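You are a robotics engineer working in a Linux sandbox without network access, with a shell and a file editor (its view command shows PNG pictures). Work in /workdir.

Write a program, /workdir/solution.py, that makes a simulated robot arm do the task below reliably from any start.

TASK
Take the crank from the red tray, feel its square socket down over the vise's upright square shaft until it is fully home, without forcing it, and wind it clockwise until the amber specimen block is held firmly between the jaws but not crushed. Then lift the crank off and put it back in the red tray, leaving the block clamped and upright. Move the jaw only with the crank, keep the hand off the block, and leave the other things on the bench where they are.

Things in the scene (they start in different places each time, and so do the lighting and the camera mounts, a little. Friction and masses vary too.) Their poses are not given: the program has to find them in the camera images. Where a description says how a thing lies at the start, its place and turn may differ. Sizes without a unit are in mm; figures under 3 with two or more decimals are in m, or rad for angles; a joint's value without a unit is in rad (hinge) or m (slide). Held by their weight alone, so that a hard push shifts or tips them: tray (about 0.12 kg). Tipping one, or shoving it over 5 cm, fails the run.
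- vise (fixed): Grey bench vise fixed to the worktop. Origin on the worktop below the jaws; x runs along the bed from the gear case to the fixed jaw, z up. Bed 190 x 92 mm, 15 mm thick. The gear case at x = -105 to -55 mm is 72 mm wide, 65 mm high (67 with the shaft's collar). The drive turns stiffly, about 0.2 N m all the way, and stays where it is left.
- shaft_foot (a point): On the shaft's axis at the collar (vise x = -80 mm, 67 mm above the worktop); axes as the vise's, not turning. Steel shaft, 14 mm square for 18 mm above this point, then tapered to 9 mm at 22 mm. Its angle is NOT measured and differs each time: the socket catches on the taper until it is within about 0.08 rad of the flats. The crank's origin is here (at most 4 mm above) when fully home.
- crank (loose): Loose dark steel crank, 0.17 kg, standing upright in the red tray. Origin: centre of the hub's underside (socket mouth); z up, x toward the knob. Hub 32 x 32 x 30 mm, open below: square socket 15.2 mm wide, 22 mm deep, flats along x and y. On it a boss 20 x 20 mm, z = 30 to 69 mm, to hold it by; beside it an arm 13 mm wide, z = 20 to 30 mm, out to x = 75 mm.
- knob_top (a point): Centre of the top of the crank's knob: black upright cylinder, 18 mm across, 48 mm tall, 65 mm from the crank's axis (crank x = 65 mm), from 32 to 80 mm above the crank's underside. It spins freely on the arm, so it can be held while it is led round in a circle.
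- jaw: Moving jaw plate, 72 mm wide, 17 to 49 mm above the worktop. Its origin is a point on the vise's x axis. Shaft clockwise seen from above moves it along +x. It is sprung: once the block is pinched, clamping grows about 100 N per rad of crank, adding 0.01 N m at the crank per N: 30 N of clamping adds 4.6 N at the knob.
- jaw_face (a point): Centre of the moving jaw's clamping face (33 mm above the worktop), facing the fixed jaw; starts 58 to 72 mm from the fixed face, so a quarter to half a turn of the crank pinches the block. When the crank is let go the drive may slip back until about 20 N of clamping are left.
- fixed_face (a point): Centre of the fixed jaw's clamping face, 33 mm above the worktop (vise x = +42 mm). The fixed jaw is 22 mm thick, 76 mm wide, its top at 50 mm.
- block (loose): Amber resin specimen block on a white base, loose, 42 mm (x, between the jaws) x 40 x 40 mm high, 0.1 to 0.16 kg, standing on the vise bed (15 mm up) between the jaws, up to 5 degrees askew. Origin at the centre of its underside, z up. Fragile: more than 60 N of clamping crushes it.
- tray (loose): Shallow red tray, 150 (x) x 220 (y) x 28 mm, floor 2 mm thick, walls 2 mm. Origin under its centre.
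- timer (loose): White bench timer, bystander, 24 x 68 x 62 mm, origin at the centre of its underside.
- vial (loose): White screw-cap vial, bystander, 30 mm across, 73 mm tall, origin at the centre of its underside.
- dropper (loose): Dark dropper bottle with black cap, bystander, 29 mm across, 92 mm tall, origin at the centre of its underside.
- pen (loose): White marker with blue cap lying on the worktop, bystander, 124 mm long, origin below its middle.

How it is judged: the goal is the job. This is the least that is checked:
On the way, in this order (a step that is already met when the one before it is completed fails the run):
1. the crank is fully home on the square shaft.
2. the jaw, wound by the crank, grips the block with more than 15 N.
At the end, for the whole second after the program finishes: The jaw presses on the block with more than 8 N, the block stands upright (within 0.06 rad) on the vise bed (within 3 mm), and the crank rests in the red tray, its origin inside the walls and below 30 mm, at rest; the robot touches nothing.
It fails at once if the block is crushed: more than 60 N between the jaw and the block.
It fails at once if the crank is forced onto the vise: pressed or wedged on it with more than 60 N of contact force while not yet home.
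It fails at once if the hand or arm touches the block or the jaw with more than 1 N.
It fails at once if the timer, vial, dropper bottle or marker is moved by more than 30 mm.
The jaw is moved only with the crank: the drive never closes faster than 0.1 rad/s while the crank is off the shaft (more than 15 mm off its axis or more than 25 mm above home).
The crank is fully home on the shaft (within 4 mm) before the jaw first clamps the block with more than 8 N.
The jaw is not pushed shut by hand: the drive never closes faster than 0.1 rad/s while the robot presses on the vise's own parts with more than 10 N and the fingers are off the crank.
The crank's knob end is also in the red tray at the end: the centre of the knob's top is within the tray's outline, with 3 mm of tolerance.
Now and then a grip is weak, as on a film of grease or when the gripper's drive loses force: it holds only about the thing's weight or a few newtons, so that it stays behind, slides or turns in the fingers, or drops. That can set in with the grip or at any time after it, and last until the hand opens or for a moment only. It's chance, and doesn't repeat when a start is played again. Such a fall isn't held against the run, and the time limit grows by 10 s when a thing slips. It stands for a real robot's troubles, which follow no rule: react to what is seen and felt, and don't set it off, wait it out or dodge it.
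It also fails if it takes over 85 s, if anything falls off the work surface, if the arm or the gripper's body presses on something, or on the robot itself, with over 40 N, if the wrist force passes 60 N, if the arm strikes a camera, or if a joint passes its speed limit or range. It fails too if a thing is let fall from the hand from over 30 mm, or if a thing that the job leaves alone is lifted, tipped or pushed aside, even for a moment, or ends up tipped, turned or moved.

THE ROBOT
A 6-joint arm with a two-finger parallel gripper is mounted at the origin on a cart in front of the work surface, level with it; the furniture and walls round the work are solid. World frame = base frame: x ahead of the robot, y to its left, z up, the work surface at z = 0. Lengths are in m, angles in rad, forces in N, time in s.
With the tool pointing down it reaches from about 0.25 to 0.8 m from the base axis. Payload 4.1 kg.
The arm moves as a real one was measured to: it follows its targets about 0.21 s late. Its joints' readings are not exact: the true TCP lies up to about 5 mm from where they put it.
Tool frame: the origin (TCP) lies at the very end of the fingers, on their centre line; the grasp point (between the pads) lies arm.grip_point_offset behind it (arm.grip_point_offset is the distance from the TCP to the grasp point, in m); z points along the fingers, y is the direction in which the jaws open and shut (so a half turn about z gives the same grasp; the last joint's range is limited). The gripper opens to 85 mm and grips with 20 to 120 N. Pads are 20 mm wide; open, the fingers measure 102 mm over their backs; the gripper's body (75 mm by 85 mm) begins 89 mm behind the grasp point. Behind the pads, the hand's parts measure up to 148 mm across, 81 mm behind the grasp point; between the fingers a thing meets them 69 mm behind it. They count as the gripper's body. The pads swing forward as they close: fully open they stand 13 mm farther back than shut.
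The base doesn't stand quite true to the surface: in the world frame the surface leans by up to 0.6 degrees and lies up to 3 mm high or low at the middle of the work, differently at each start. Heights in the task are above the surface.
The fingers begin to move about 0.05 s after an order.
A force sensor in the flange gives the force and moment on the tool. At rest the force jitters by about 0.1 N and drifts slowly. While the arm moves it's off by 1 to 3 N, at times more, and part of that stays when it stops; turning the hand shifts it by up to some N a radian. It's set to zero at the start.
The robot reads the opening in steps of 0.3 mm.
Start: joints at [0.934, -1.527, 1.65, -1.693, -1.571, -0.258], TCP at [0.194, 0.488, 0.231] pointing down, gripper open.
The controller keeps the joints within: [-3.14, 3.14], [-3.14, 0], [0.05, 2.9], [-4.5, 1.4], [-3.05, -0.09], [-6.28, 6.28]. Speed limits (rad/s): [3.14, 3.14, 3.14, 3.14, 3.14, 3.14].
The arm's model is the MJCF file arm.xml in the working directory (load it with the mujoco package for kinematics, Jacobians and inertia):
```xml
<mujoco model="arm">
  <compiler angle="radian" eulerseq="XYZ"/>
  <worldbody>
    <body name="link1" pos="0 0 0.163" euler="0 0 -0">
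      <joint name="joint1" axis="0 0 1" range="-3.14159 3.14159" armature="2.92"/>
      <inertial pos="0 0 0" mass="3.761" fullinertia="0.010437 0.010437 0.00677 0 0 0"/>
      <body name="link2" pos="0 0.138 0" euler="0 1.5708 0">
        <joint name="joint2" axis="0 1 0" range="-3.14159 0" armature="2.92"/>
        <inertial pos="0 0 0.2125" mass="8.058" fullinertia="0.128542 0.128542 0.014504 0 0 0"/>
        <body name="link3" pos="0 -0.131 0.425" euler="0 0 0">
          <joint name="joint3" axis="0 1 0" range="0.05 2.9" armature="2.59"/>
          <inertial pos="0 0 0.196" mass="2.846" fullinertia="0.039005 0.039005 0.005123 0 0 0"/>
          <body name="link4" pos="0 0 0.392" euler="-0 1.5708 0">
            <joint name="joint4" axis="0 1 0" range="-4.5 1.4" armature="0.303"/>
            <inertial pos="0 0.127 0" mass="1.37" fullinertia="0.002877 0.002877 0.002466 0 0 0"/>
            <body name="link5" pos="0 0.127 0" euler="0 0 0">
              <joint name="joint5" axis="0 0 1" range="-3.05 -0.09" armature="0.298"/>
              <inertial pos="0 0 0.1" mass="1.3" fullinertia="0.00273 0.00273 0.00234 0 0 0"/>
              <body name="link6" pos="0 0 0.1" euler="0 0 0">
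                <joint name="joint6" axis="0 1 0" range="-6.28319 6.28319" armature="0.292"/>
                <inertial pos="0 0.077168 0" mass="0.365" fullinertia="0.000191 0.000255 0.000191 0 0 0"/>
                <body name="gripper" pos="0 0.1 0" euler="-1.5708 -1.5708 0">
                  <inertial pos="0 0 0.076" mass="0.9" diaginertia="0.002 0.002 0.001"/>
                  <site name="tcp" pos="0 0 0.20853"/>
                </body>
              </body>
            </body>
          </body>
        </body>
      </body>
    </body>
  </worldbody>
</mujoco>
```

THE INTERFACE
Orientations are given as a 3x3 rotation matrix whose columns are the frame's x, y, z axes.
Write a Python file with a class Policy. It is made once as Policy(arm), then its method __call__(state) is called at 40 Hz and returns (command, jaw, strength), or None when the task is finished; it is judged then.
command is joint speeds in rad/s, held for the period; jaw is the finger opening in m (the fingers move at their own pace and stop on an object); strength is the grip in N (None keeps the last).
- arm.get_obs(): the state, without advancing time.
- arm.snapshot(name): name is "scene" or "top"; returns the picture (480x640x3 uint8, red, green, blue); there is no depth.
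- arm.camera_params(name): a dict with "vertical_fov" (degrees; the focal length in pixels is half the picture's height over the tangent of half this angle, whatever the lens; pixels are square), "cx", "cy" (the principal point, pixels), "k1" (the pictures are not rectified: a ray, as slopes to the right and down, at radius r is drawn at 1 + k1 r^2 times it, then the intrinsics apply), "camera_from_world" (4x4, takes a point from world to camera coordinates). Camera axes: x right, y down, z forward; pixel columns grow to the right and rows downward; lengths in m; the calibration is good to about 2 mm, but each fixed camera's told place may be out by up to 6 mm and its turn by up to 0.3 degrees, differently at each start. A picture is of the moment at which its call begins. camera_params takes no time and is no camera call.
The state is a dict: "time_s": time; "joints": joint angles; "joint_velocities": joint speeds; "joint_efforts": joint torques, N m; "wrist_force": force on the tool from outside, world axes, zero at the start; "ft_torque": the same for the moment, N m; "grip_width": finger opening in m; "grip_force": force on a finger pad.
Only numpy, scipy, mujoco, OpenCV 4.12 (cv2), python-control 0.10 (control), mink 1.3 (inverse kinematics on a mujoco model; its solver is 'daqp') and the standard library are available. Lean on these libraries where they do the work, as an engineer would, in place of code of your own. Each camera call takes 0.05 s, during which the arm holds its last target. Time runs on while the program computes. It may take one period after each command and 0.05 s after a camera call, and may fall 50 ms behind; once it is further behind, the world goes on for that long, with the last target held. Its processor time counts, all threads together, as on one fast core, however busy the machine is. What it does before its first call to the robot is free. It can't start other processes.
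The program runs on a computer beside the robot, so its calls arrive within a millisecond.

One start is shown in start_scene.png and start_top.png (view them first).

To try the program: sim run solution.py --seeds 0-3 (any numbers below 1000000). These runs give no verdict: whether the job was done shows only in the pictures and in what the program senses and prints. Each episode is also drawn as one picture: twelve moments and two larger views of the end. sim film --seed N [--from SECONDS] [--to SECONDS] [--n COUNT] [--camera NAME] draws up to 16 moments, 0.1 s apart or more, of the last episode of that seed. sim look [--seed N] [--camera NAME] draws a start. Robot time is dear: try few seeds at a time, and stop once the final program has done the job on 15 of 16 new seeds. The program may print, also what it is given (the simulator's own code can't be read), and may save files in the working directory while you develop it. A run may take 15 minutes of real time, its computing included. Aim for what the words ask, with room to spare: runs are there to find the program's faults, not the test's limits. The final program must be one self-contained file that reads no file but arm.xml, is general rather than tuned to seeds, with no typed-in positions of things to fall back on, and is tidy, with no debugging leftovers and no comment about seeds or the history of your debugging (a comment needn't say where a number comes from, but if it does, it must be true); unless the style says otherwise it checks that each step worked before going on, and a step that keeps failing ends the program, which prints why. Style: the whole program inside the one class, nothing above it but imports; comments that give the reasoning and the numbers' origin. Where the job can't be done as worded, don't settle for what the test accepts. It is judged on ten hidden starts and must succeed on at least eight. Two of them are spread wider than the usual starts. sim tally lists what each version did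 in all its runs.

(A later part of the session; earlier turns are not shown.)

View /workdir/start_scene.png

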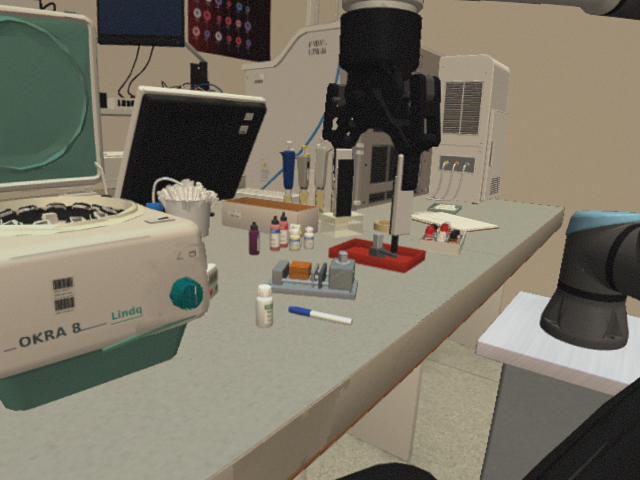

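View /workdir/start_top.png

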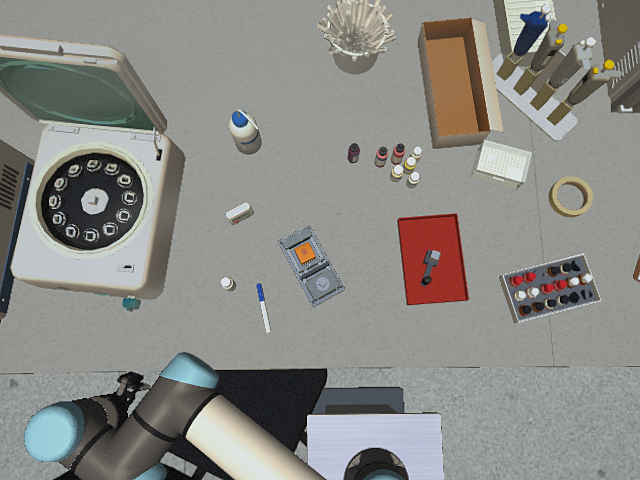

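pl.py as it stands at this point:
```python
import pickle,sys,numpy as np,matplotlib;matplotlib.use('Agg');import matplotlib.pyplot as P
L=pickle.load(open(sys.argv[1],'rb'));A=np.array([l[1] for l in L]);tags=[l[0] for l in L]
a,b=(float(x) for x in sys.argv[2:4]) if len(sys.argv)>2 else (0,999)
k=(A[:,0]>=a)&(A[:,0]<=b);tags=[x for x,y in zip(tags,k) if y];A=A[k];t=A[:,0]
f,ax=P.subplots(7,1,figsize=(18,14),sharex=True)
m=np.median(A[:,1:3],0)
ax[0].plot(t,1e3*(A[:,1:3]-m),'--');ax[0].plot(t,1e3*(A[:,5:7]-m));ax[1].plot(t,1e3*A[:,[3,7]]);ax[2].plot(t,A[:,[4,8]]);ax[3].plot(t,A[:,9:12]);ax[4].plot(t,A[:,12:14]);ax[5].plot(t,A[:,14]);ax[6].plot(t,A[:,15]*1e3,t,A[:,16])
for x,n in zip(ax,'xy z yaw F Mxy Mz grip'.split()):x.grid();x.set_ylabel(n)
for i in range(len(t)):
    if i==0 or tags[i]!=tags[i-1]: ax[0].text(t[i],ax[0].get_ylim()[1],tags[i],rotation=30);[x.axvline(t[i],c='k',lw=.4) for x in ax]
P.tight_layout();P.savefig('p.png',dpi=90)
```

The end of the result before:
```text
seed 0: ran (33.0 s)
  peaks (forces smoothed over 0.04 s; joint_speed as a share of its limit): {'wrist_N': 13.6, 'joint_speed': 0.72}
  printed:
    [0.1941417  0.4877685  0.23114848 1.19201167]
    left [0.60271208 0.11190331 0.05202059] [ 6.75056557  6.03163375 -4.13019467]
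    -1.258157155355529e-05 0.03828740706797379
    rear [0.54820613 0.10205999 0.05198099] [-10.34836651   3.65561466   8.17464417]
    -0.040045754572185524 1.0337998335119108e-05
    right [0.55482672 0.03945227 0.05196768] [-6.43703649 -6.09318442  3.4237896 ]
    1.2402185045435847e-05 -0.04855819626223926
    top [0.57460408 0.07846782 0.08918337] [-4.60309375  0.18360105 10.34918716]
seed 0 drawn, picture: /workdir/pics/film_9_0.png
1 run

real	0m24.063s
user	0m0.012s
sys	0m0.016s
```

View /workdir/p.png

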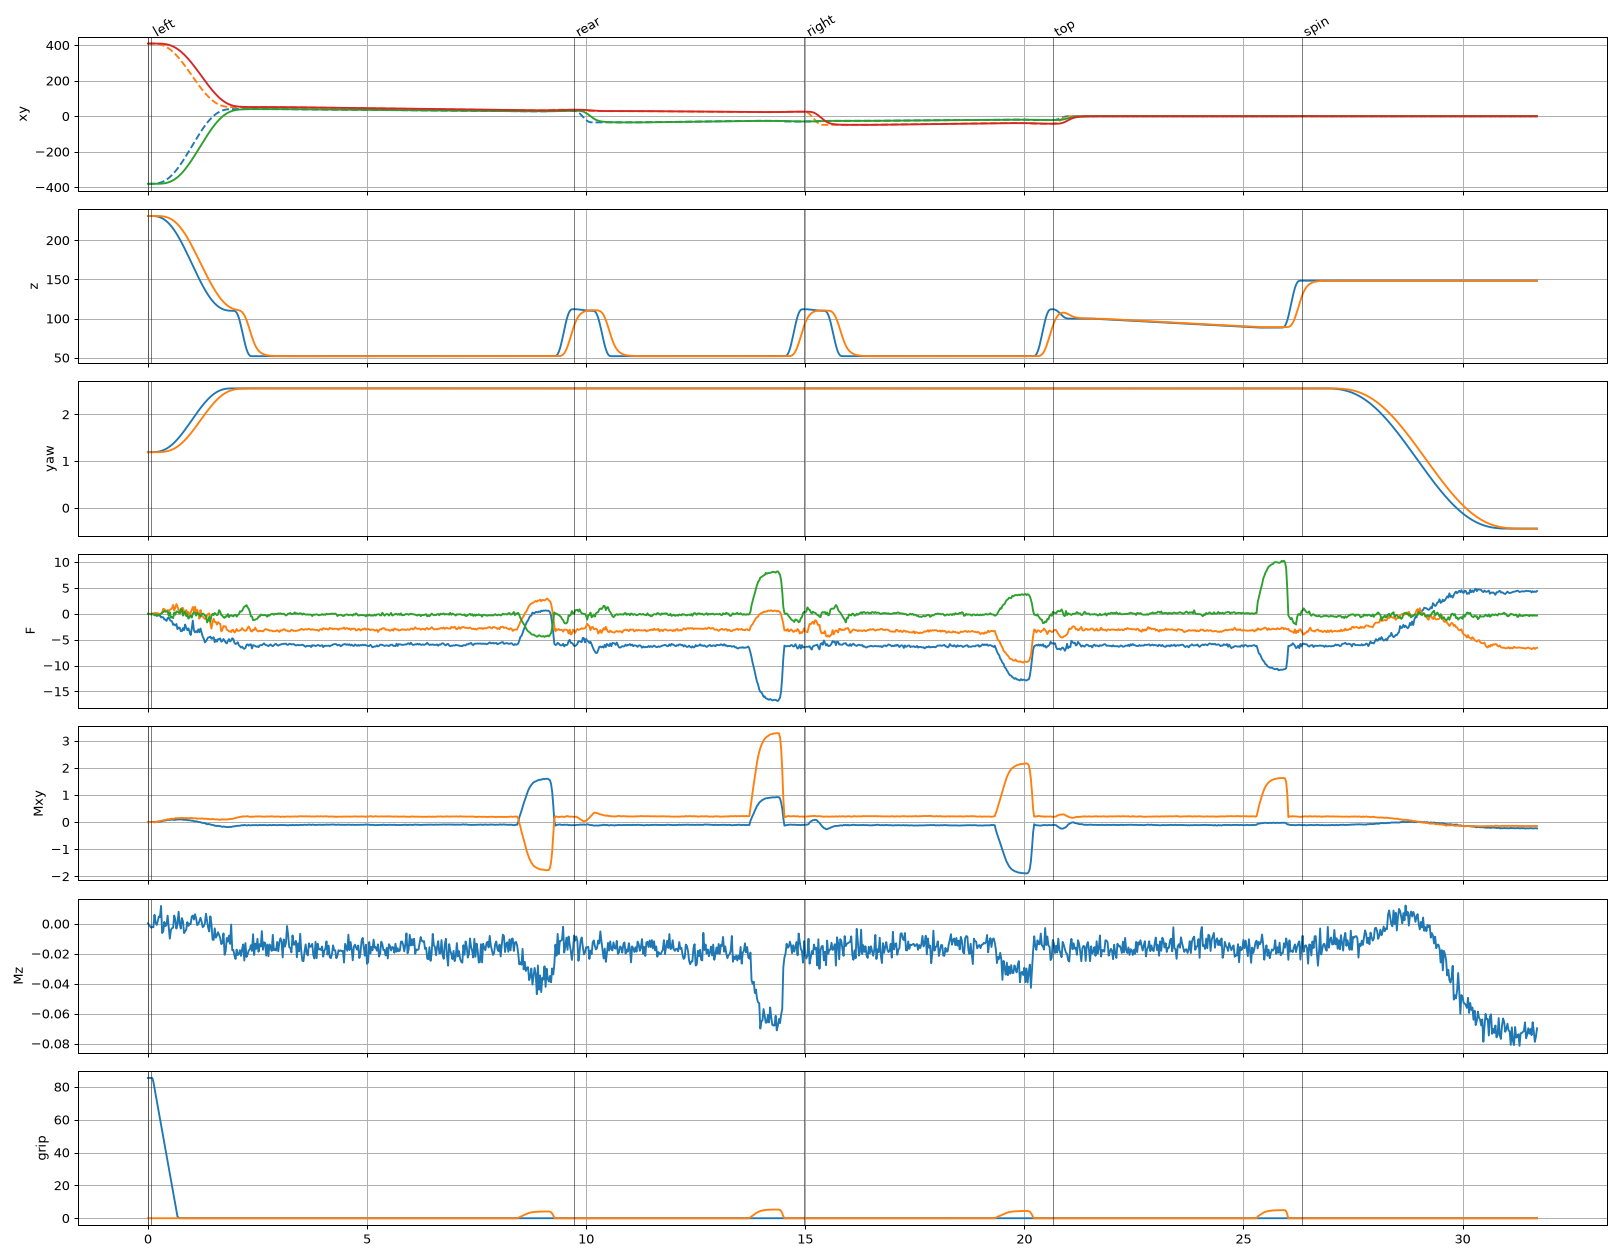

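```bash
cd /workdir; cp data/log.pkl data/e1.pkl; cat > an.py <<'E'
import pickle,numpy as np
from scipy import optimize,signal
np.set_printoptions(precision=3,suppress=True,linewidth=170)
L=pickle.load(open('data/e1.pkl','rb'));A=np.array([l[1] for l in L]);t=A[:,0]
print(t[:5],np.diff(t).max())
def lag(u,p):
    x=np.interp(t-p[0],t,u);a=np.exp(-.025/p[1]);return signal.lfilter([1-a],[1,-a],x-x[0])+x[0]
for j in (1,2,3,4):
    r=optimize.least_squares(lambda p:(lag(A[:,j],p)-A[:,j+4])[10:],[.11,.1]);print(j,r.x,np.abs(r.fun).max())
M=np.c_[[lag(A[:,j],r.x) for j in (1,2,3)]].T
for a,b in ((8.3,9.2),(13.6,14.4),(19.2,20),(25.15,25.9)):
    k=np.where((t>a)&(t<b))[0][::3];i=k[0]
    print(np.c_[t[k],1e3*(M[k]-M[i]),1e3*(A[k,5:8]-M[k]),A[k,9:15]-A[i,9:15]])
E
python an.py
```

View /workdir/pics/film_9_0.png

```text
[0.    0.075 0.1   0.125 0.15 ] 0.075
1 [0.09  0.121] 0.0016409546226316962
2 [0.095 0.128] 0.0010114945064997327
3 [0.095 0.123] 0.0006735873110783608
4 [0.089 0.126] 0.0008166413642851644
[[ 8.325  0.     0.     0.     0.003  0.     0.007  0.     0.     0.     0.     0.     0.   ]
 [ 8.4   -0.165 -0.25   0.     0.001 -0.002  0.001 -0.069  0.229 -0.028  0.009  0.009 -0.002]
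 [ 8.475 -0.331 -0.5    0.     0.027  0.042  0.015  0.719  1.2   -0.323  0.28  -0.22  -0.017]
 [ 8.55  -0.496 -0.751  0.     0.113  0.19   0.023  2.159  2.599 -1.732  0.658 -0.682 -0.007]
 [ 8.625 -0.662 -1.001  0.     0.209  0.346  0.024  3.893  3.646 -2.842  1.036 -1.152 -0.022]
 [ 8.7   -0.81  -1.224  0.     0.298  0.499  0.027  5.136  4.869 -3.604  1.348 -1.523 -0.028]
 [ 8.775 -0.895 -1.353  0.     0.355  0.588  0.027  6.126  5.389 -4.126  1.53  -1.746 -0.031]
 [ 8.85  -0.942 -1.424  0.     0.383  0.632  0.028  6.257  5.792 -4.361  1.61  -1.862 -0.024]
 [ 8.925 -0.968 -1.463  0.     0.403  0.668  0.028  6.35   5.864 -4.216  1.669 -1.924 -0.034]
 [ 9.    -0.982 -1.485  0.     0.407  0.683  0.021  6.426  5.991 -4.476  1.682 -1.949 -0.026]
 [ 9.075 -0.99  -1.497  0.     0.421  0.691  0.032  6.563  6.013 -4.402  1.702 -1.965 -0.032]
 [ 9.15  -0.994 -1.504  0.     0.42   0.705  0.021  6.476  5.907 -4.455  1.681 -1.96  -0.029]]
[[ 13.625   0.      0.      0.      0.006   0.001   0.005   0.      0.      0.      0.      0.      0.   ]
 [ 13.7     0.25   -0.165  -0.      0.003   0.002   0.005   0.209   0.055   0.014   0.005  -0.     -0.009]
 [ 13.775   0.5    -0.331  -0.     -0.068   0.048  -0.017  -1.885   0.953   1.812   0.255   0.604  -0.025]
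 [ 13.85    0.751  -0.496  -0.     -0.255   0.184  -0.023  -4.689   1.953   4.141   0.528   1.448  -0.033]
 [ 13.925   0.994  -0.658  -0.     -0.44    0.319  -0.021  -7.168   2.653   6.34    0.756   2.205  -0.039]
 [ 14.      1.151  -0.762  -0.     -0.569   0.413  -0.018  -8.627   3.37    7.251   0.896   2.626  -0.052]
 [ 14.075   1.238  -0.819  -0.     -0.64    0.469  -0.019  -9.43    3.523   7.674   0.968   2.856  -0.048]
 [ 14.15    1.286  -0.85   -0.     -0.675   0.494  -0.012  -9.989   3.814   8.05    0.991   2.959  -0.048]
 [ 14.225   1.312  -0.868  -0.     -0.702   0.515  -0.018 -10.071   3.879   8.13    1.011   3.023  -0.05 ]
 [ 14.3     1.327  -0.878  -0.     -0.712   0.522  -0.017 -10.103   3.814   8.227   1.02    3.052  -0.055]
 [ 14.375   1.335  -0.883  -0.     -0.721   0.527  -0.014 -10.322   3.775   8.357   1.029   3.061  -0.055]]
[[19.225  0.     0.     0.    -0.001  0.003  0.     0.     0.     0.     0.     0.     0.   ]
 [19.3    0.165  0.25  -0.     0.001 -0.001  0.    -0.379  0.01  -0.251  0.011  0.012 -0.   ]
 [19.375  0.331  0.5   -0.    -0.033 -0.053 -0.01  -1.234 -1.076 -0.193 -0.308  0.246 -0.017]
 [19.45   0.496  0.751 -0.    -0.123 -0.199 -0.027 -2.613 -2.258  0.975 -0.66   0.659 -0.01 ]
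 [19.525  0.662  1.001 -0.    -0.21  -0.352 -0.03  -3.608 -3.725  1.679 -1.027  1.078 -0.015]
 [19.6    0.823  1.245 -0.    -0.315 -0.507 -0.043 -4.881 -4.478  2.574 -1.356  1.457 -0.016]
 [19.675  0.927  1.402 -0.    -0.378 -0.608 -0.05  -5.86  -5.319  2.975 -1.56   1.691 -0.024]
 [19.75   0.984  1.488 -0.    -0.411 -0.672 -0.045 -6.339 -5.657  3.278 -1.663  1.823 -0.023]
 [19.825  1.016  1.536 -0.    -0.435 -0.704 -0.049 -6.651 -5.727  3.51  -1.718  1.898 -0.023]
 [19.9    1.033  1.563 -0.    -0.45  -0.722 -0.052 -6.853 -5.782  3.502 -1.747  1.935 -0.029]
 [19.975  1.043  1.577 -0.    -0.45  -0.736 -0.046 -6.715 -6.041  3.552 -1.767  1.942 -0.025]]
[[25.175  0.     0.     0.     0.003  0.     0.003  0.     0.     0.     0.     0.     0.   ]
 [25.25   0.     0.    -0.225  0.003  0.     0.003  0.175 -0.154 -0.072 -0.009  0.005  0.009]
 [25.325  0.     0.    -0.45   0.01   0.003  0.015 -0.608  0.463  2.13   0.047  0.171  0.01 ]
 [25.4    0.     0.    -0.675  0.058  0.012  0.186 -1.998  0.144  4.846  0.062  0.652  0.014]
 [25.475  0.     0.    -0.894  0.09   0.015  0.364 -3.064  0.551  7.206  0.08   1.01   0.002]
 [25.55   0.     0.    -1.035  0.109  0.016  0.476 -3.934  0.124  8.649  0.076  1.214  0.005]
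 [25.625  0.     0.    -1.113  0.117  0.019  0.545 -4.202  0.228  9.353  0.077  1.319  0.007]
 [25.7    0.     0.    -1.156  0.123  0.025  0.583 -4.439  0.298  9.825  0.077  1.381  0.01 ]
 [25.775  0.     0.    -1.18   0.127  0.025  0.6   -4.383  0.503  9.865  0.081  1.407  0.01 ]
 [25.85   0.     0.    -1.193  0.129  0.024  0.617 -4.569  0.338  9.907  0.076  1.416  0.005]]
```

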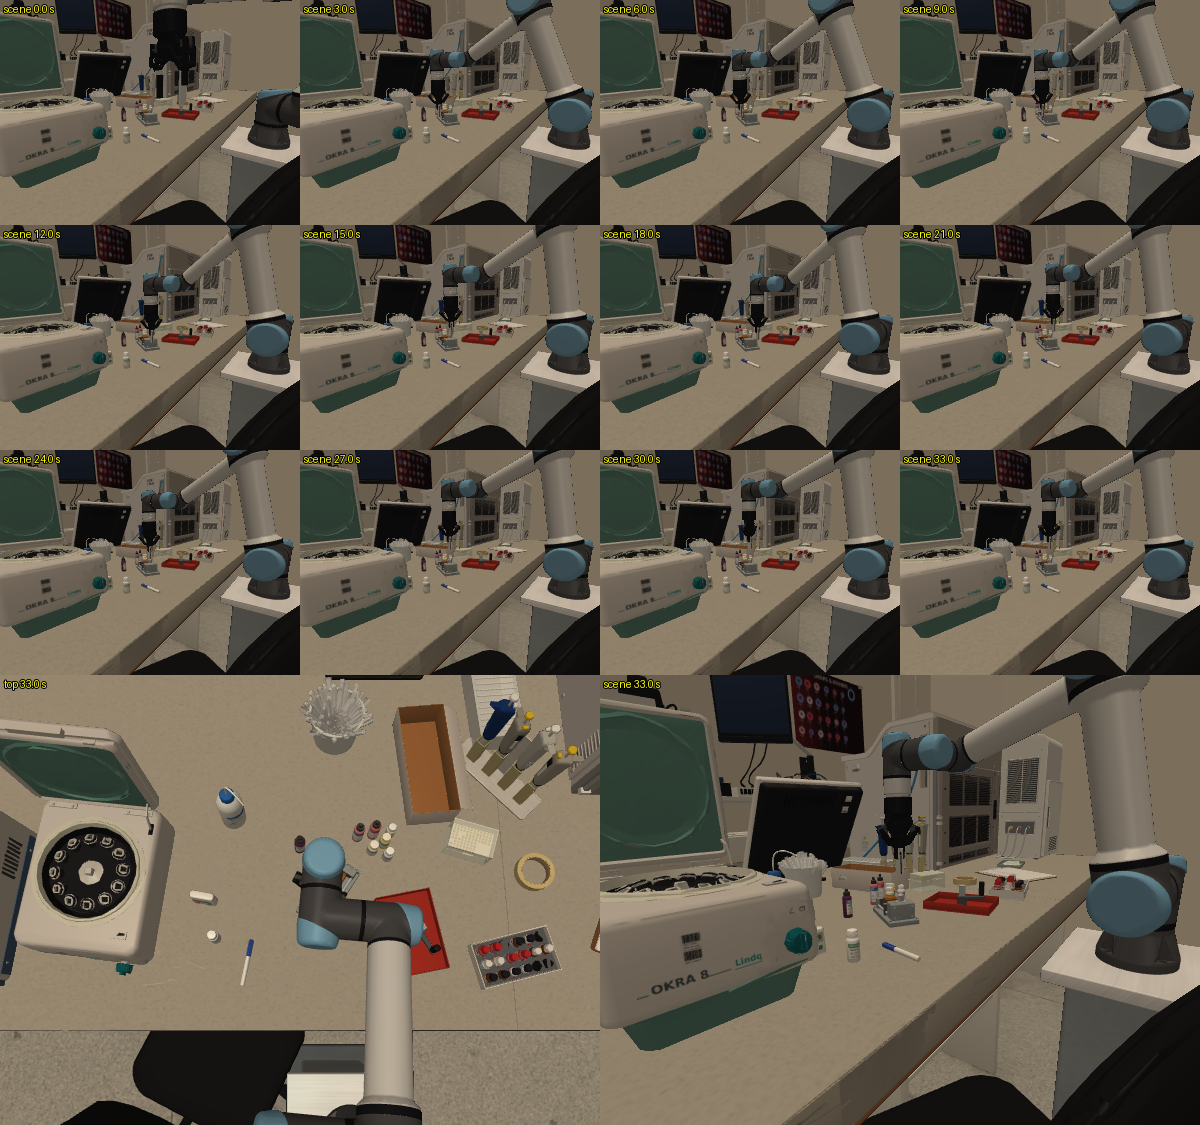

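```bash
cd /workdir; cat > solution.py <<'E'
import itertools

import cv2
import mink
import mujoco
import numpy as np
from scipy import ndimage, optimize
from scipy.spatial.transform import Rotation


class Policy:
    class Failed(Exception):
        pass

    class Slipped(Exception):
        pass

    VISE = ((-118, 72, 46, 0, 15), (-105, -55, 36, 15, 65), (42, 64, 38, 15, 50))
    CRANK = ((-16, 16, 16, 0, 30), (-10, 10, 10, 30, 69), (16, 75, 6.5, 20, 30),
             (56, 74, 4, 32, 80), (58, 72, 7, 32, 80), (61, 69, 9, 32, 80))
    TRAY = ((-75, 75, 110, 0, 28),)
    DT = 0.025
    LEAD = 0.1
    SETTLE = 0.2
    LEVER = 0.3
    HOLD = 0.035
    GRIP = 80
    UP = np.array([0, 0, 1.0, 0])
    TURN = np.array([0, 0, 0, 1.0])

    def __init__(self, arm):
        self.arm = arm
        model = mujoco.MjModel.from_xml_path("arm.xml")
        self.ordered = mink.Configuration(model)
        self.measured = mink.Configuration(model)
        self.task = mink.FrameTask("tcp", "site", position_cost=1.0, orientation_cost=0.3)
        self.camera = arm.camera_params("top")
        self.jaw = 0.085
        self.strength = self.GRIP
        self.target = None
        self.speeds = np.zeros(6)
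        self.steps = self.job()

    def __call__(self, state):
        self.sense(state)
        try:
            next(self.steps)
        except StopIteration:
            return None
        except (self.Failed, self.Slipped) as reason:
            print(f"Stopped at {state['time_s']:.1f} s: {reason}")
            return None
        return self.command(), self.jaw, self.strength

    def sense(self, state):
        self.measured.update(state["joints"])
        tcp = self.measured.get_transform_frame_to_world("tcp", "site")
        yaw = tcp.rotation().compute_yaw_radians()
        if self.target is None:
            self.ordered.update(state["joints"])
            self.target = np.r_[tcp.translation(), yaw]
        self.pose = np.r_[tcp.translation(), self.nearest(yaw, self.target[3], 2 * np.pi)]
        moment = state["ft_torque"]
        self.load = np.array([-moment[1] / self.LEVER, moment[0] / self.LEVER, state["wrist_force"][2], moment[2]])
        self.width = state["grip_width"]
        self.squeeze = state["grip_force"]
        self.time = state["time_s"]

    def command(self):
        turn = mink.SO3.from_rpy_radians(np.pi, 0, self.target[3])
        self.task.set_target(mink.SE3.from_rotation_and_translation(turn, self.target[:3]))
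        before = self.ordered.q
        for _ in range(2):
            step = mink.solve_ik(self.ordered, [self.task], self.DT, "daqp", damping=1e-8)
            self.ordered.integrate_inplace(step, self.DT)
        last, self.speeds = self.speeds, (self.ordered.q - before) / self.DT
        return self.speeds + self.LEAD * (self.speeds - last) / self.DT

    def say(self, text):
        print(f"{self.time:5.1f} s  {text}")

    def job(self):
        self.survey()
        yield from self.feel_vise()
        yield from self.pick(np.r_[self.crank[:2], 0.002, self.crank[2]] + self.offset)
        yield from self.seat()
        yield from self.wind()
        yield from self.lift_off()
        yield from self.put_back()

    def feel_vise(self):
        self.jaw = 0.0
        along = np.array([np.cos(self.vise[2]), np.sin(self.vise[2]), 0, 0])
        side = np.array([-along[1], along[0], 0, 0])
        side *= np.sign(side[:2] @ (self.tray - self.vise)[:2])
        seen = np.r_[self.vise[:2], 0, self.nearest(self.vise[2], self.target[3] - 0.9, np.pi)] - 0.080 * along
        axis = seen.copy()
        yield from self.move(axis - 0.053 * along + 0.11 * self.UP)
        yield from self.move(axis - 0.053 * along + 0.05 * self.UP)
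        met = yield from self.touch(along, 0.04)
        axis += ((met - axis) @ along + 0.035) * along
        yield from self.move(axis - 0.042 * along + 0.05 * self.UP)
        yield from self.move(axis - 0.042 * along + 0.062 * side + 0.05 * self.UP)
        yield from self.move(axis + 0.062 * side + 0.05 * self.UP)
        met = yield from self.touch(-side, 0.04)
        axis += ((met - axis) @ side - 0.0437) * side
        yield from self.move(axis + 0.05 * side + 0.1 * self.UP)
        yield from self.move(axis + 0.1 * self.UP)
        met = yield from self.touch(-self.UP, 0.022, 0.01)
        axis[2] = met[2] - 0.089
        self.offset = axis - seen
        self.shaft = axis[:3] + [0, 0, 0.067]
        self.say(f"shaft felt {np.round(1000 * self.offset[:3], 1)} mm from where it was seen")

    def grip(self, strength):
        self.jaw, self.strength = 0.0, strength
        widths = []
        for _ in self.ticks(1.5):
            yield
            widths.append(self.width)
            if len(widths) > 8 and np.ptp(widths[-7:]) < 0.0004:
                break

    def release(self):
        self.jaw = 0.045
        yield from self.wait(0.3)

    def holding(self):
        return abs(self.width - 0.020) < 0.002

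    def pick(self, crank):
        grasp = crank + self.HOLD * self.UP
        grasp[3] = self.nearest(crank[3], 1.5, np.pi)
        across = grasp.copy()
        across[3] += np.copysign(np.pi / 2, self.target[3] - grasp[3])
        yield from self.move(np.r_[self.target[:2], crank[2] + 0.11, self.target[3]])
        self.jaw = 0.045
        yield from self.move(across + 0.075 * self.UP)
        yield from self.move(across)
        yield from self.wait(self.SETTLE)
        yield from self.grip(20)
        self.say(f"first {self.width}")
        yield from self.release()
        yield from self.move(grasp)
        empty = yield from self.rest_load()
        yield from self.grip(self.GRIP)
        self.say(f"second {self.width} {self.load - empty}")
        yield from self.move(np.r_[grasp[:2], self.shaft[2] + 0.055 + self.HOLD, grasp[3]])
        full = yield from self.rest_load()
        self.say(f"lifted {self.width} {full - empty}")
        if not self.holding():
            raise self.Slipped("the crank stayed behind")

    def give_way(self, load):
        size = np.linalg.norm(load[:2])
        if size > 1.0:
            self.target[:2] += 0.0005 * load[:2] * (1 - 1.0 / size) * self.DT

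    def seat(self):
        home = np.r_[self.shaft, self.target[3]] + self.HOLD * self.UP
        yield from self.move(home + 0.055 * self.UP)
        if not self.holding():
            raise self.Slipped("the crank fell")
        zero = yield from self.rest_load()
        way, since = 1, self.time
        for _ in self.ticks(20):
            load = self.load - zero
            height = self.pose[2] - home[2]
            self.give_way(load)
            if load[2] < 2:
                sink = 0.015 if height > 0.026 else 0.008 if height < 0.014 else 0.005
            else:
                sink = 0.0004 * (10 - load[2])
            self.target[2] -= sink * self.DT
            if height > 0.008:
                if -way * load[3] > 0.1 and self.time - since > 0.4:
                    way, since = -way, self.time
                self.target[3] += way * np.clip(0.06 * (load[2] - 1.5), 0, 0.4) * self.DT
            elif load[2] > 8:
                break
            yield
        else:
            raise self.Failed("no seat")
        self.say(f"home {1000 * (self.pose - home)[:3]} {(self.pose - home)[3]}")
        self.target[2] = self.pose[2] + 0.001
        self.zero = zero
        yield from self.wait(0.3)

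    def wind(self):
        angles, torques, path = [], [], []
        start = self.pose[3]
        for _ in self.ticks(15):
            load = self.load - self.zero
            self.give_way(load)
            angles.append(start - self.pose[3])
            torques.append(load[3])
            path.append(self.pose[:2])
            torque = np.mean(torques[-3:])
            behind = angles[-1] - np.array(angles)
            free = np.array(torques)[(behind > 0.5) & (behind < 0.8) & (np.array(angles) > 0.3)]
            drag = np.median(free) if len(free) > 5 else 0.2
            clamp = (torque - drag) / 0.01
            if clamp > 33 or torque > 0.68:
                break
            self.target[3] -= np.clip(0.022 * (36 - clamp), 0.1, 0.7 if angles[-1] > 0.2 else 0.4) * self.DT
            yield
        else:
            raise self.Failed("no clamp")
        d = 1000 * (np.mean(path, 0) - self.shaft[:2]); c, s = np.cos(self.vise[2]), np.sin(self.vise[2])
        self.say(f"wound {angles[-1]:.2f} rad, drag {drag:.2f}, {clamp:.0f} N, centre {d @ [c, s]:.2f} {d @ [-s, c]:.2f}")
        yield from self.wait(0.3)
        yield from self.move(self.target + 0.12 * self.TURN, turn_rate=0.25)

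    def lift_off(self):
        top = self.target[2] + 0.024
        while self.target[2] < top:
            load = self.load - self.zero
            self.give_way(load)
            self.target[2] += 0.02 * np.clip(1 + load[2] / 25, 0, 1) * self.DT
            yield
        yield from self.move(self.target + 0.031 * self.UP)
        if not self.holding():
            raise self.Slipped("the crank stayed on")

    def put_back(self):
        grasp_turn = self.nearest(self.crank[2], 1.5, np.pi) - self.crank[2]
        yaw = self.nearest(self.tray[2] + np.pi / 2, self.target[3], np.pi)
        knob = yaw - grasp_turn
        spot = np.r_[self.tray[:2] - 0.03 * np.array([np.cos(knob), np.sin(knob)]), 0.002 + self.HOLD, yaw] + self.offset
        yield from self.move(np.r_[spot[:2], self.target[2], yaw])
        yield from self.move(spot + 0.035 * self.UP)
        if not self.holding():
            raise self.Slipped("the crank fell")
        met = yield from self.touch(-self.UP, 0.045)
        self.say(f"down {1000 * (met - spot)[2]}")
        yield from self.release()
        yield from self.move(spot + 0.1 * self.UP)
        yield from self.wait(self.SETTLE)

    @staticmethod
    def nearest(angle, reference, period):
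        return angle + period * np.round((reference - angle) / period)

    def ticks(self, seconds):
        return range(int(np.ceil(seconds / self.DT)))

    def wait(self, seconds):
        for _ in self.ticks(seconds):
            yield

    def rest_load(self):
        yield from self.wait(self.SETTLE)
        loads = []
        for _ in range(5):
            yield
            loads.append(self.load)
        return np.mean(loads, axis=0)

    def move(self, goal, speed=0.3, turn_rate=1.3):
        start, change = self.target.copy(), goal - self.target
        length = np.linalg.norm(change[:3])
        count = len(self.ticks(max(length / speed, abs(change[3]) / turn_rate, np.sqrt(4 * length), 0.15)))
        for u in np.arange(1, count + 1) / count:
            self.target = start + change * u ** 3 * (10 - 15 * u + 6 * u * u)
            yield

    def touch(self, direction, reach, speed=0.013):
        zero = yield from self.rest_load()
        for _ in self.ticks(reach / speed):
            self.target = self.target + direction * speed * self.DT
            yield
            force = (zero - self.load) @ direction
            if force > 3:
                met = self.pose - direction * force / 14000
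                self.target = met - 0.0005 * direction
                yield from self.wait(0.1)
                return met
        raise self.Failed("nothing felt")

    def project(self, points):
        lens = self.camera
        pose = np.asarray(lens["camera_from_world"])
        local = points @ pose[:3, :3].T + pose[:3, 3]
        slope = local[..., :2] / local[..., 2:]
        slope = slope * (1 + lens["k1"] * (slope ** 2).sum(-1, keepdims=True))
        focal = 240 / np.tan(np.radians(lens["vertical_fov"]) / 2)
        return focal * slope + [lens["cx"], lens["cy"]]

    def survey(self):
        self.tray, self.crank, self.vise, scores = self.look(self.arm.snapshot("top"))
E
sed -n '/def unproject/,/^if __name__/p' vis.py | sed '$d' >> solution.py
sed -n '/@staticmethod/,/^if __name__/p' vis2.py | sed '$d' >> solution.py
cat > wrap.py <<'E'

import pickle
np.set_printoptions(precision=3,suppress=True)
_P=Policy
class Policy(_P):
    def __call__(s,st):
        if not hasattr(s,'log'): s.log=[]
        r=None
        try: r=_P.__call__(s,st)
        finally:
            g=s.steps;names=[]
            while g is not None: names.append(g.__name__);g=g.gi_yieldfrom
            names=[n for n in names if n not in('move','wait','rest_load','carry')]
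            s.log.append((names[-1],np.r_[st['time_s'],s.target[:4],s.pose[:4],st['wrist_force'],st['ft_torque'],st['grip_width'],st['grip_force'],st['joints']]))
            if r is None:
                k=int(s.camera['camera_from_world'][0][3]*1e7)%100000
                pickle.dump(s.log,open(f'data/log{k}.pkl','wb'));print('log',k)
        return r
E
cat > go.sh <<'E'
cat solution.py wrap.py $2 > run.py; sim run run.py --seeds $1
E
time sh go.sh 0-3
```

```text
seed 0: ran (16.2 s)
  peaks (forces smoothed over 0.04 s; joint_speed as a share of its limit): {'wrist_N': 10.87, 'joint_speed': 0.75}
  printed:
      9.1 s  shaft felt [-7.3 -1.4  0.7] mm from where it was seen
     11.6 s  first 0.018984
     13.9 s  second 0.016272000000000002 [-1.045  0.773  5.759  0.008]
     14.9 s  lifted 0.016272000000000002 [ 0.08   0.046 -2.344  0.002]
    Stopped at 14.9 s: the crank stayed behind
    log 84977
seed 1: ran (15.97 s)
  peaks (forces smoothed over 0.04 s; joint_speed as a share of its limit): {'wrist_N': 10.4, 'joint_speed': 0.75}
  printed:
      9.0 s  shaft felt [  1.  -13.8  -2.2] mm from where it was seen
     11.4 s  first 0.018984
     13.7 s  second 0.016611 [-0.495  0.145  4.554 -0.002]
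     14.7 s  lifted 0.016611 [ 0.06  -0.057 -2.384  0.003]
    Stopped at 14.7 s: the crank stayed behind
    log 95273
seed 2: ran (16.2 s)
  peaks (forces smoothed over 0.04 s; joint_speed as a share of its limit): {'wrist_N': 10.76, 'joint_speed': 0.75}
  printed:
      9.2 s  shaft felt [-8.4 -2.9 -2.7] mm from where it was seen
     11.6 s  first 0.018984
     13.9 s  second 0.016272000000000002 [-1.008  0.398  5.004 -0.001]
     14.9 s  lifted 0.016272000000000002 [ 0.063  0.061 -2.486  0.008]
    Stopped at 14.9 s: the crank stayed behind
    log 86778
seed 3: ran (17.22 s, 0.05 s of it while the program computed)
  peaks (forces smoothed over 0.04 s; joint_speed as a share of its limit): {'wrist_N': 15.91, 'joint_speed': 0.9}
  printed:
     10.1 s  shaft felt [-4.9  1.5 -4.8] mm from where it was seen
     12.6 s  first 0.018984
     14.9 s  second 0.016272000000000002 [-0.446  0.392  5.888  0.014]
     15.9 s  lifted 0.016272000000000002 [ 0.113 -0.019 -1.947  0.001]
    Stopped at 15.9 s: the crank stayed behind
    log 10667
seed 0 drawn, picture: /workdir/pics/film_13_0.png
seed 1 drawn, picture: /workdir/pics/film_13_1.png
seed 2 drawn, picture: /workdir/pics/film_13_2.png
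seed 3 drawn, picture: /workdir/pics/film_13_3.png
4 run

real	0m16.006s
user	0m0.024s
sys	0m0.013s
```

```bash
cd /workdir; python - <<'E'
import pickle,numpy as np
for k in (84977,10667):
    L=pickle.load(open(f'data/log{k}.pkl','rb'));A=np.array([l[1] for l in L]);v=np.abs(np.diff(A[:,17:23],axis=0))/np.diff(A[:,0])[:,None];print(v.max(0),A[v.argmax(0),0],A[-1,15:17])
E
sed -i 's/return abs(self.width - 0.020) < 0.002/return abs(self.width + 4.6e-5 * self.squeeze - 0.020) < 0.002/; s/turn_rate=1.3/turn_rate=1.1/;s/speed=0.3,/speed=0.25,/' solution.py; sh go.sh 0-3; python pl.py data/log84977.pkl 15 50
```

View /workdir/p.png

```text
[1.12848 0.4368  0.47712 0.79056 0.02208 2.36592] [ 0.975  1.325 14.35  14.3    6.525 12.6  ] [1.62720000e-02 7.92386096e+01]
[1.25856 0.39072 0.67104 0.79776 0.024   2.85312] [ 0.975  0.7    0.75  15.325  6.975 11.   ] [1.6272000e-02 7.9192208e+01]
seed 0: ran (38.83 s)
  peaks (forces smoothed over 0.04 s; joint_speed as a share of its limit): {'wrist_N': 11.49, 'joint_speed': 0.86}
  printed:
      9.4 s  shaft felt [-7.3 -1.4  0.7] mm from where it was seen
     12.0 s  first 0.018984
     14.5 s  second 0.016272000000000002 [-1.075  0.77   5.654  0.008]
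     15.5 s  lifted 0.016272000000000002 [ 0.046 -0.017 -2.358  0.001]
     24.8 s  home [ 0.315 -0.562  1.225] 0.7910041404617254
     29.1 s  wound 2.26 rad, drag 0.17, 33 N, centre 0.29 -0.21
     36.4 s  down 1.0683127940530057
    log 84977
seed 1: ran (39.15 s, 0.05 s of it while the program computed)
  peaks (forces smoothed over 0.04 s; joint_speed as a share of its limit): {'wrist_N': 10.32, 'joint_speed': 0.63}
  printed:
      9.5 s  shaft felt [  1.  -13.8  -2.2] mm from where it was seen
     11.8 s  first 0.018984
     14.3 s  second 0.016611 [-0.488  0.135  4.655 -0.006]
     15.3 s  lifted 0.016611 [ 0.041 -0.056 -1.959  0.002]
     24.1 s  home [ 0.601  0.118 -0.288] 0.5175929447530581
     29.6 s  wound 2.96 rad, drag 0.27, 33 N, centre 0.57 -0.12
     36.7 s  down 1.7401189966138042
    log 95273
seed 2: ran (38.78 s, 0.05 s of it while the program computed)
  peaks (forces smoothed over 0.04 s; joint_speed as a share of its limit): {'wrist_N': 13.0, 'joint_speed': 0.63}
  printed:
      9.6 s  shaft felt [-8.4 -2.9 -2.7] mm from where it was seen
     12.0 s  first 0.018984
     14.5 s  second 0.016272000000000002 [-1.002  0.386  5.286  0.013]
     15.5 s  lifted 0.016272000000000002 [ 0.067  0.02  -1.723  0.004]
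     24.1 s  home [ 0.096 -0.488  1.227] -0.044297896416218396
     29.1 s  wound 2.73 rad, drag 0.22, 33 N, centre 0.14 -0.10
     36.3 s  down 1.2712665154852518
    log 86778
seed 3: ran (41.23 s, 0.05 s of it while the program computed)
  peaks (forces smoothed over 0.04 s; joint_speed as a share of its limit): {'wrist_N': 15.91, 'joint_speed': 0.83}
  printed:
     10.3 s  shaft felt [-4.9  1.5 -4.9] mm from where it was seen
     13.0 s  first 0.018984
     15.5 s  second 0.016272000000000002 [-0.409  0.38   5.918  0.006]
     16.6 s  lifted 0.016272000000000002 [ 0.095 -0.021 -1.948  0.002]
     25.6 s  home [ 0.152 -0.185  0.549] 0.1732016436989774
     31.3 s  wound 3.24 rad, drag 0.19, 33 N, centre 0.34 0.05
     38.8 s  down 0.9474570318021985
    log 10667
seed 0 drawn, picture: /workdir/pics/film_17_0.png
seed 1 drawn, picture: /workdir/pics/film_17_1.png
seed 2 drawn, picture: /workdir/pics/film_17_2.png
seed 3 drawn, picture: /workdir/pics/film_17_3.png
4 run
```

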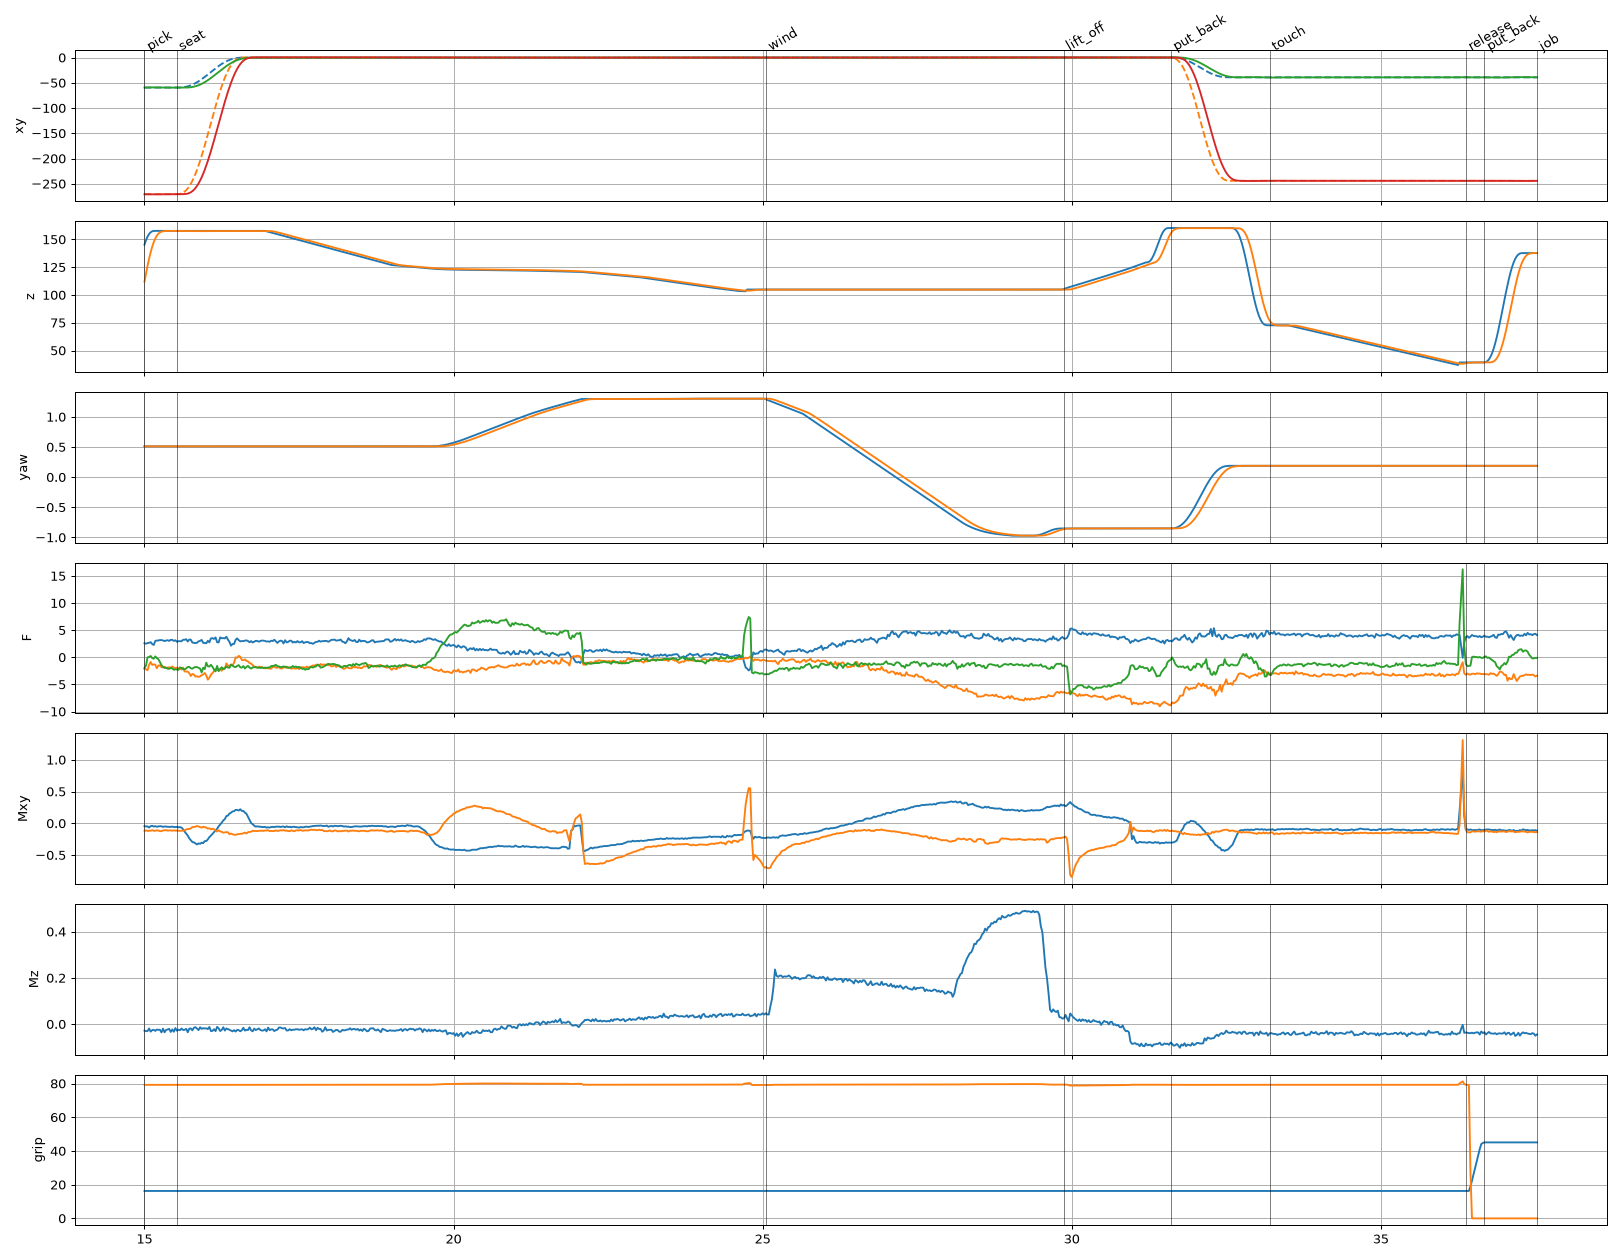

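```bash
cd /workdir; python - <<'E'
s=open('solution.py').read()
s=s.replace("self.nearest(crank[3], 1.5, np.pi)","self.nearest(crank[3] + np.pi / 2, 1.5, np.pi)")
s=s.replace("self.nearest(self.crank[2], 1.5, np.pi)","self.nearest(self.crank[2] + np.pi / 2, 1.5, np.pi)")
s=s.replace("self.nearest(self.tray[2] + np.pi / 2,","self.nearest(self.tray[2],")
s=s.replace("0.12 * self.TURN, turn_rate=0.25","0.25 * self.TURN, turn_rate=0.25")
s=s.replace("        count = len(","        swing = np.arctan2(goal[1], goal[0]) - np.arctan2(start[1], start[0])\n        count = len(").replace("abs(change[3]) /","abs(change[3] - swing) /")
s=s.replace("along + 0.035)","along + 0.0353)")
open('solution.py','w').write(s)
E
sh go.sh 4-13 | grep -v drawn
```

```text
seed 4: ran (40.4 s)
  peaks (forces smoothed over 0.04 s; joint_speed as a share of its limit): {'wrist_N': 14.0, 'joint_speed': 0.64}
  printed:
      9.9 s  shaft felt [ 2.  -4.7  1.3] mm from where it was seen
     12.6 s  first 0.018984
     15.1 s  second 0.016611 [-0.881  0.377  4.755 -0.018]
     16.1 s  lifted 0.016611 [ 0.033  0.013 -2.115 -0.003]
     25.3 s  home [ 0.009 -0.002 -0.91 ] -0.053462510846337796
     30.3 s  wound 2.76 rad, drag 0.18, 33 N, centre -0.05 0.34
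     38.0 s  down 0.9891970664350977
    log 91209
seed 5: ran (40.6 s)
  peaks (forces smoothed over 0.04 s; joint_speed as a share of its limit): {'wrist_N': 12.91, 'joint_speed': 0.63}
  printed:
      9.9 s  shaft felt [-2.3 -2.6 -2.5] mm from where it was seen
     12.6 s  first 0.018984
     15.1 s  second 0.016272000000000002 [-1.579  0.48   5.667  0.001]
     16.1 s  lifted 0.016272000000000002 [ 0.096  0.014 -1.809  0.004]
     24.1 s  home [-0.117 -0.081  1.938] -0.031663188418378674
     30.1 s  wound 3.50 rad, drag 0.03, 33 N, centre 0.26 0.03
     38.1 s  down 0.9984226095148818
    log 22881
seed 6: ran (39.65 s)
  peaks (forces smoothed over 0.04 s; joint_speed as a share of its limit): {'wrist_N': 15.5, 'joint_speed': 0.63}
  printed:
      9.2 s  shaft felt [-3.6 -1.4  1.7] mm from where it was seen
     11.9 s  first 0.018984
     14.4 s  second 0.016272000000000002 [-1.262  0.952  5.21   0.001]
     15.4 s  lifted 0.016272000000000002 [ 0.042  0.029 -2.024  0.009]
     24.8 s  home [0.041 0.103 1.168] 0.7128623051051106
     28.7 s  wound 1.91 rad, drag 0.26, 33 N, centre 0.15 0.37
     37.2 s  down 0.6180747726962088
    log 15490
seed 7: ran (38.56 s, 0.06 s of it while the program computed)
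  peaks (forces smoothed over 0.04 s; joint_speed as a share of its limit): {'wrist_N': 13.18, 'joint_speed': 0.63}
  printed:
     10.2 s  shaft felt [-2.2 -3.1 -0.7] mm from where it was seen
     12.6 s  first 0.018984
     15.1 s  second 0.016272000000000002 [-0.047 -0.02   5.171  0.002]
     16.1 s  lifted 0.016272000000000002 [ 0.089  0.063 -1.856 -0.003]
     23.6 s  home [ 0.231 -0.245  7.24 ] 0.40797853288422514
     28.9 s  wound 2.97 rad, drag 0.19, 33 N, centre 0.26 -0.16
     36.1 s  down 6.721446883546797
    log 68514
seed 8: ran (41.87 s, 0.07 s of it while the program computed)
  peaks (forces smoothed over 0.04 s; joint_speed as a share of its limit): {'wrist_N': 13.02, 'joint_speed': 0.63}
  printed:
     10.3 s  shaft felt [-3.6 -0.6 -1.7] mm from where it was seen
     12.8 s  first 0.019323
     15.3 s  second 0.016611 [-0.329  0.233  5.528 -0.001]
     16.3 s  lifted 0.016611 [ 0.08  -0.026 -2.105  0.001]
     27.1 s  home [ 0.519  0.026 -0.347] 1.0850117364504195
     31.3 s  wound 2.17 rad, drag 0.18, 33 N, centre 0.38 -0.16
     39.4 s  down 0.844276656645257
    log 62812
seed 9: ran (39.43 s, 0.06 s of it while the program computed)
  peaks (forces smoothed over 0.04 s; joint_speed as a share of its limit): {'wrist_N': 16.53, 'joint_speed': 0.63}
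  printed:
      9.2 s  shaft felt [-9.8 -6.3 -1.8] mm from where it was seen
     11.8 s  first 0.018984
     14.3 s  second 0.016611 [-0.766  0.793  6.07  -0.005]
     15.3 s  lifted 0.016611 [ 0.043 -0.057 -1.903 -0.003]
     24.3 s  home [ 0.636  0.246 -0.787] -0.0023400587424733388
     29.2 s  wound 2.58 rad, drag 0.26, 33 N, centre 0.62 -0.14
     37.0 s  down 1.2880753003510284
    log 48048
seed 10: ran (41.31 s, 0.06 s of it while the program computed)
  peaks (forces smoothed over 0.04 s; joint_speed as a share of its limit): {'wrist_N': 13.78, 'joint_speed': 0.63}
  printed:
      9.3 s  shaft felt [-3.6 -3.7  0.5] mm from where it was seen
     12.2 s  first 0.018984
     14.7 s  second 0.016272000000000002 [-1.284  0.638  4.899 -0.006]
     15.7 s  lifted 0.016272000000000002 [ 0.012  0.087 -2.526 -0.005]
     25.7 s  home [-0.006 -0.161  1.157] 0.6718374980266684
     30.7 s  wound 2.68 rad, drag 0.23, 33 N, centre 0.05 0.28
     38.9 s  down 1.1655353548683105
    log 21227
seed 11: ran (43.73 s, 0.05 s of it while the program computed)
  peaks (forces smoothed over 0.04 s; joint_speed as a share of its limit): {'wrist_N': 15.15, 'joint_speed': 0.65}
  printed:
     11.3 s  shaft felt [ 6.8 -0.6 -4.7] mm from where it was seen
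     13.9 s  first 0.018984
     16.4 s  second 0.016611 [-0.269  0.227  4.322  0.014]
     17.4 s  lifted 0.016611 [ 0.07  -0.022 -2.464  0.006]
     27.8 s  home [ 0.052  0.115 -0.977] 0.447232359440052
     33.5 s  wound 3.16 rad, drag 0.23, 33 N, centre -0.07 0.09
     41.3 s  down 1.1513114659833166
    log 65731
seed 12: ran (41.75 s, 0.05 s of it while the program computed)
  peaks (forces smoothed over 0.04 s; joint_speed as a share of its limit): {'wrist_N': 15.27, 'joint_speed': 0.63}
  printed:
      9.5 s  shaft felt [-4.3 -5.1 -0.9] mm from where it was seen
     12.2 s  first 0.018984
     14.8 s  second 0.016611 [-0.205 -0.002  4.628 -0.008]
     15.8 s  lifted 0.016611 [ 0.126 -0.095 -2.12  -0.004]
     26.2 s  home [ 0.051 -0.198 -1.577] 0.9133151258966747
     31.4 s  wound 2.87 rad, drag 0.20, 34 N, centre -0.01 0.02
     39.3 s  down 0.8934547817789142
    log 99489
seed 13: ran (39.65 s)
  peaks (forces smoothed over 0.04 s; joint_speed as a share of its limit): {'wrist_N': 13.01, 'joint_speed': 0.63}
  printed:
      8.3 s  shaft felt [-12.6  -5.3  -0.5] mm from where it was seen
     11.2 s  first 0.018984
     13.7 s  second 0.016272000000000002 [ 0.245 -0.043  2.596 -0.006]
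     14.7 s  lifted 0.017289 [ 0.091  0.118 -3.073  0.01 ]
     23.1 s  home [0.312 0.022 0.92 ] -0.013286450700199737
     29.2 s  wound 3.48 rad, drag 0.06, 34 N, centre 0.10 0.12
     37.2 s  down 1.092178543182297
    log 38888
10 run
```

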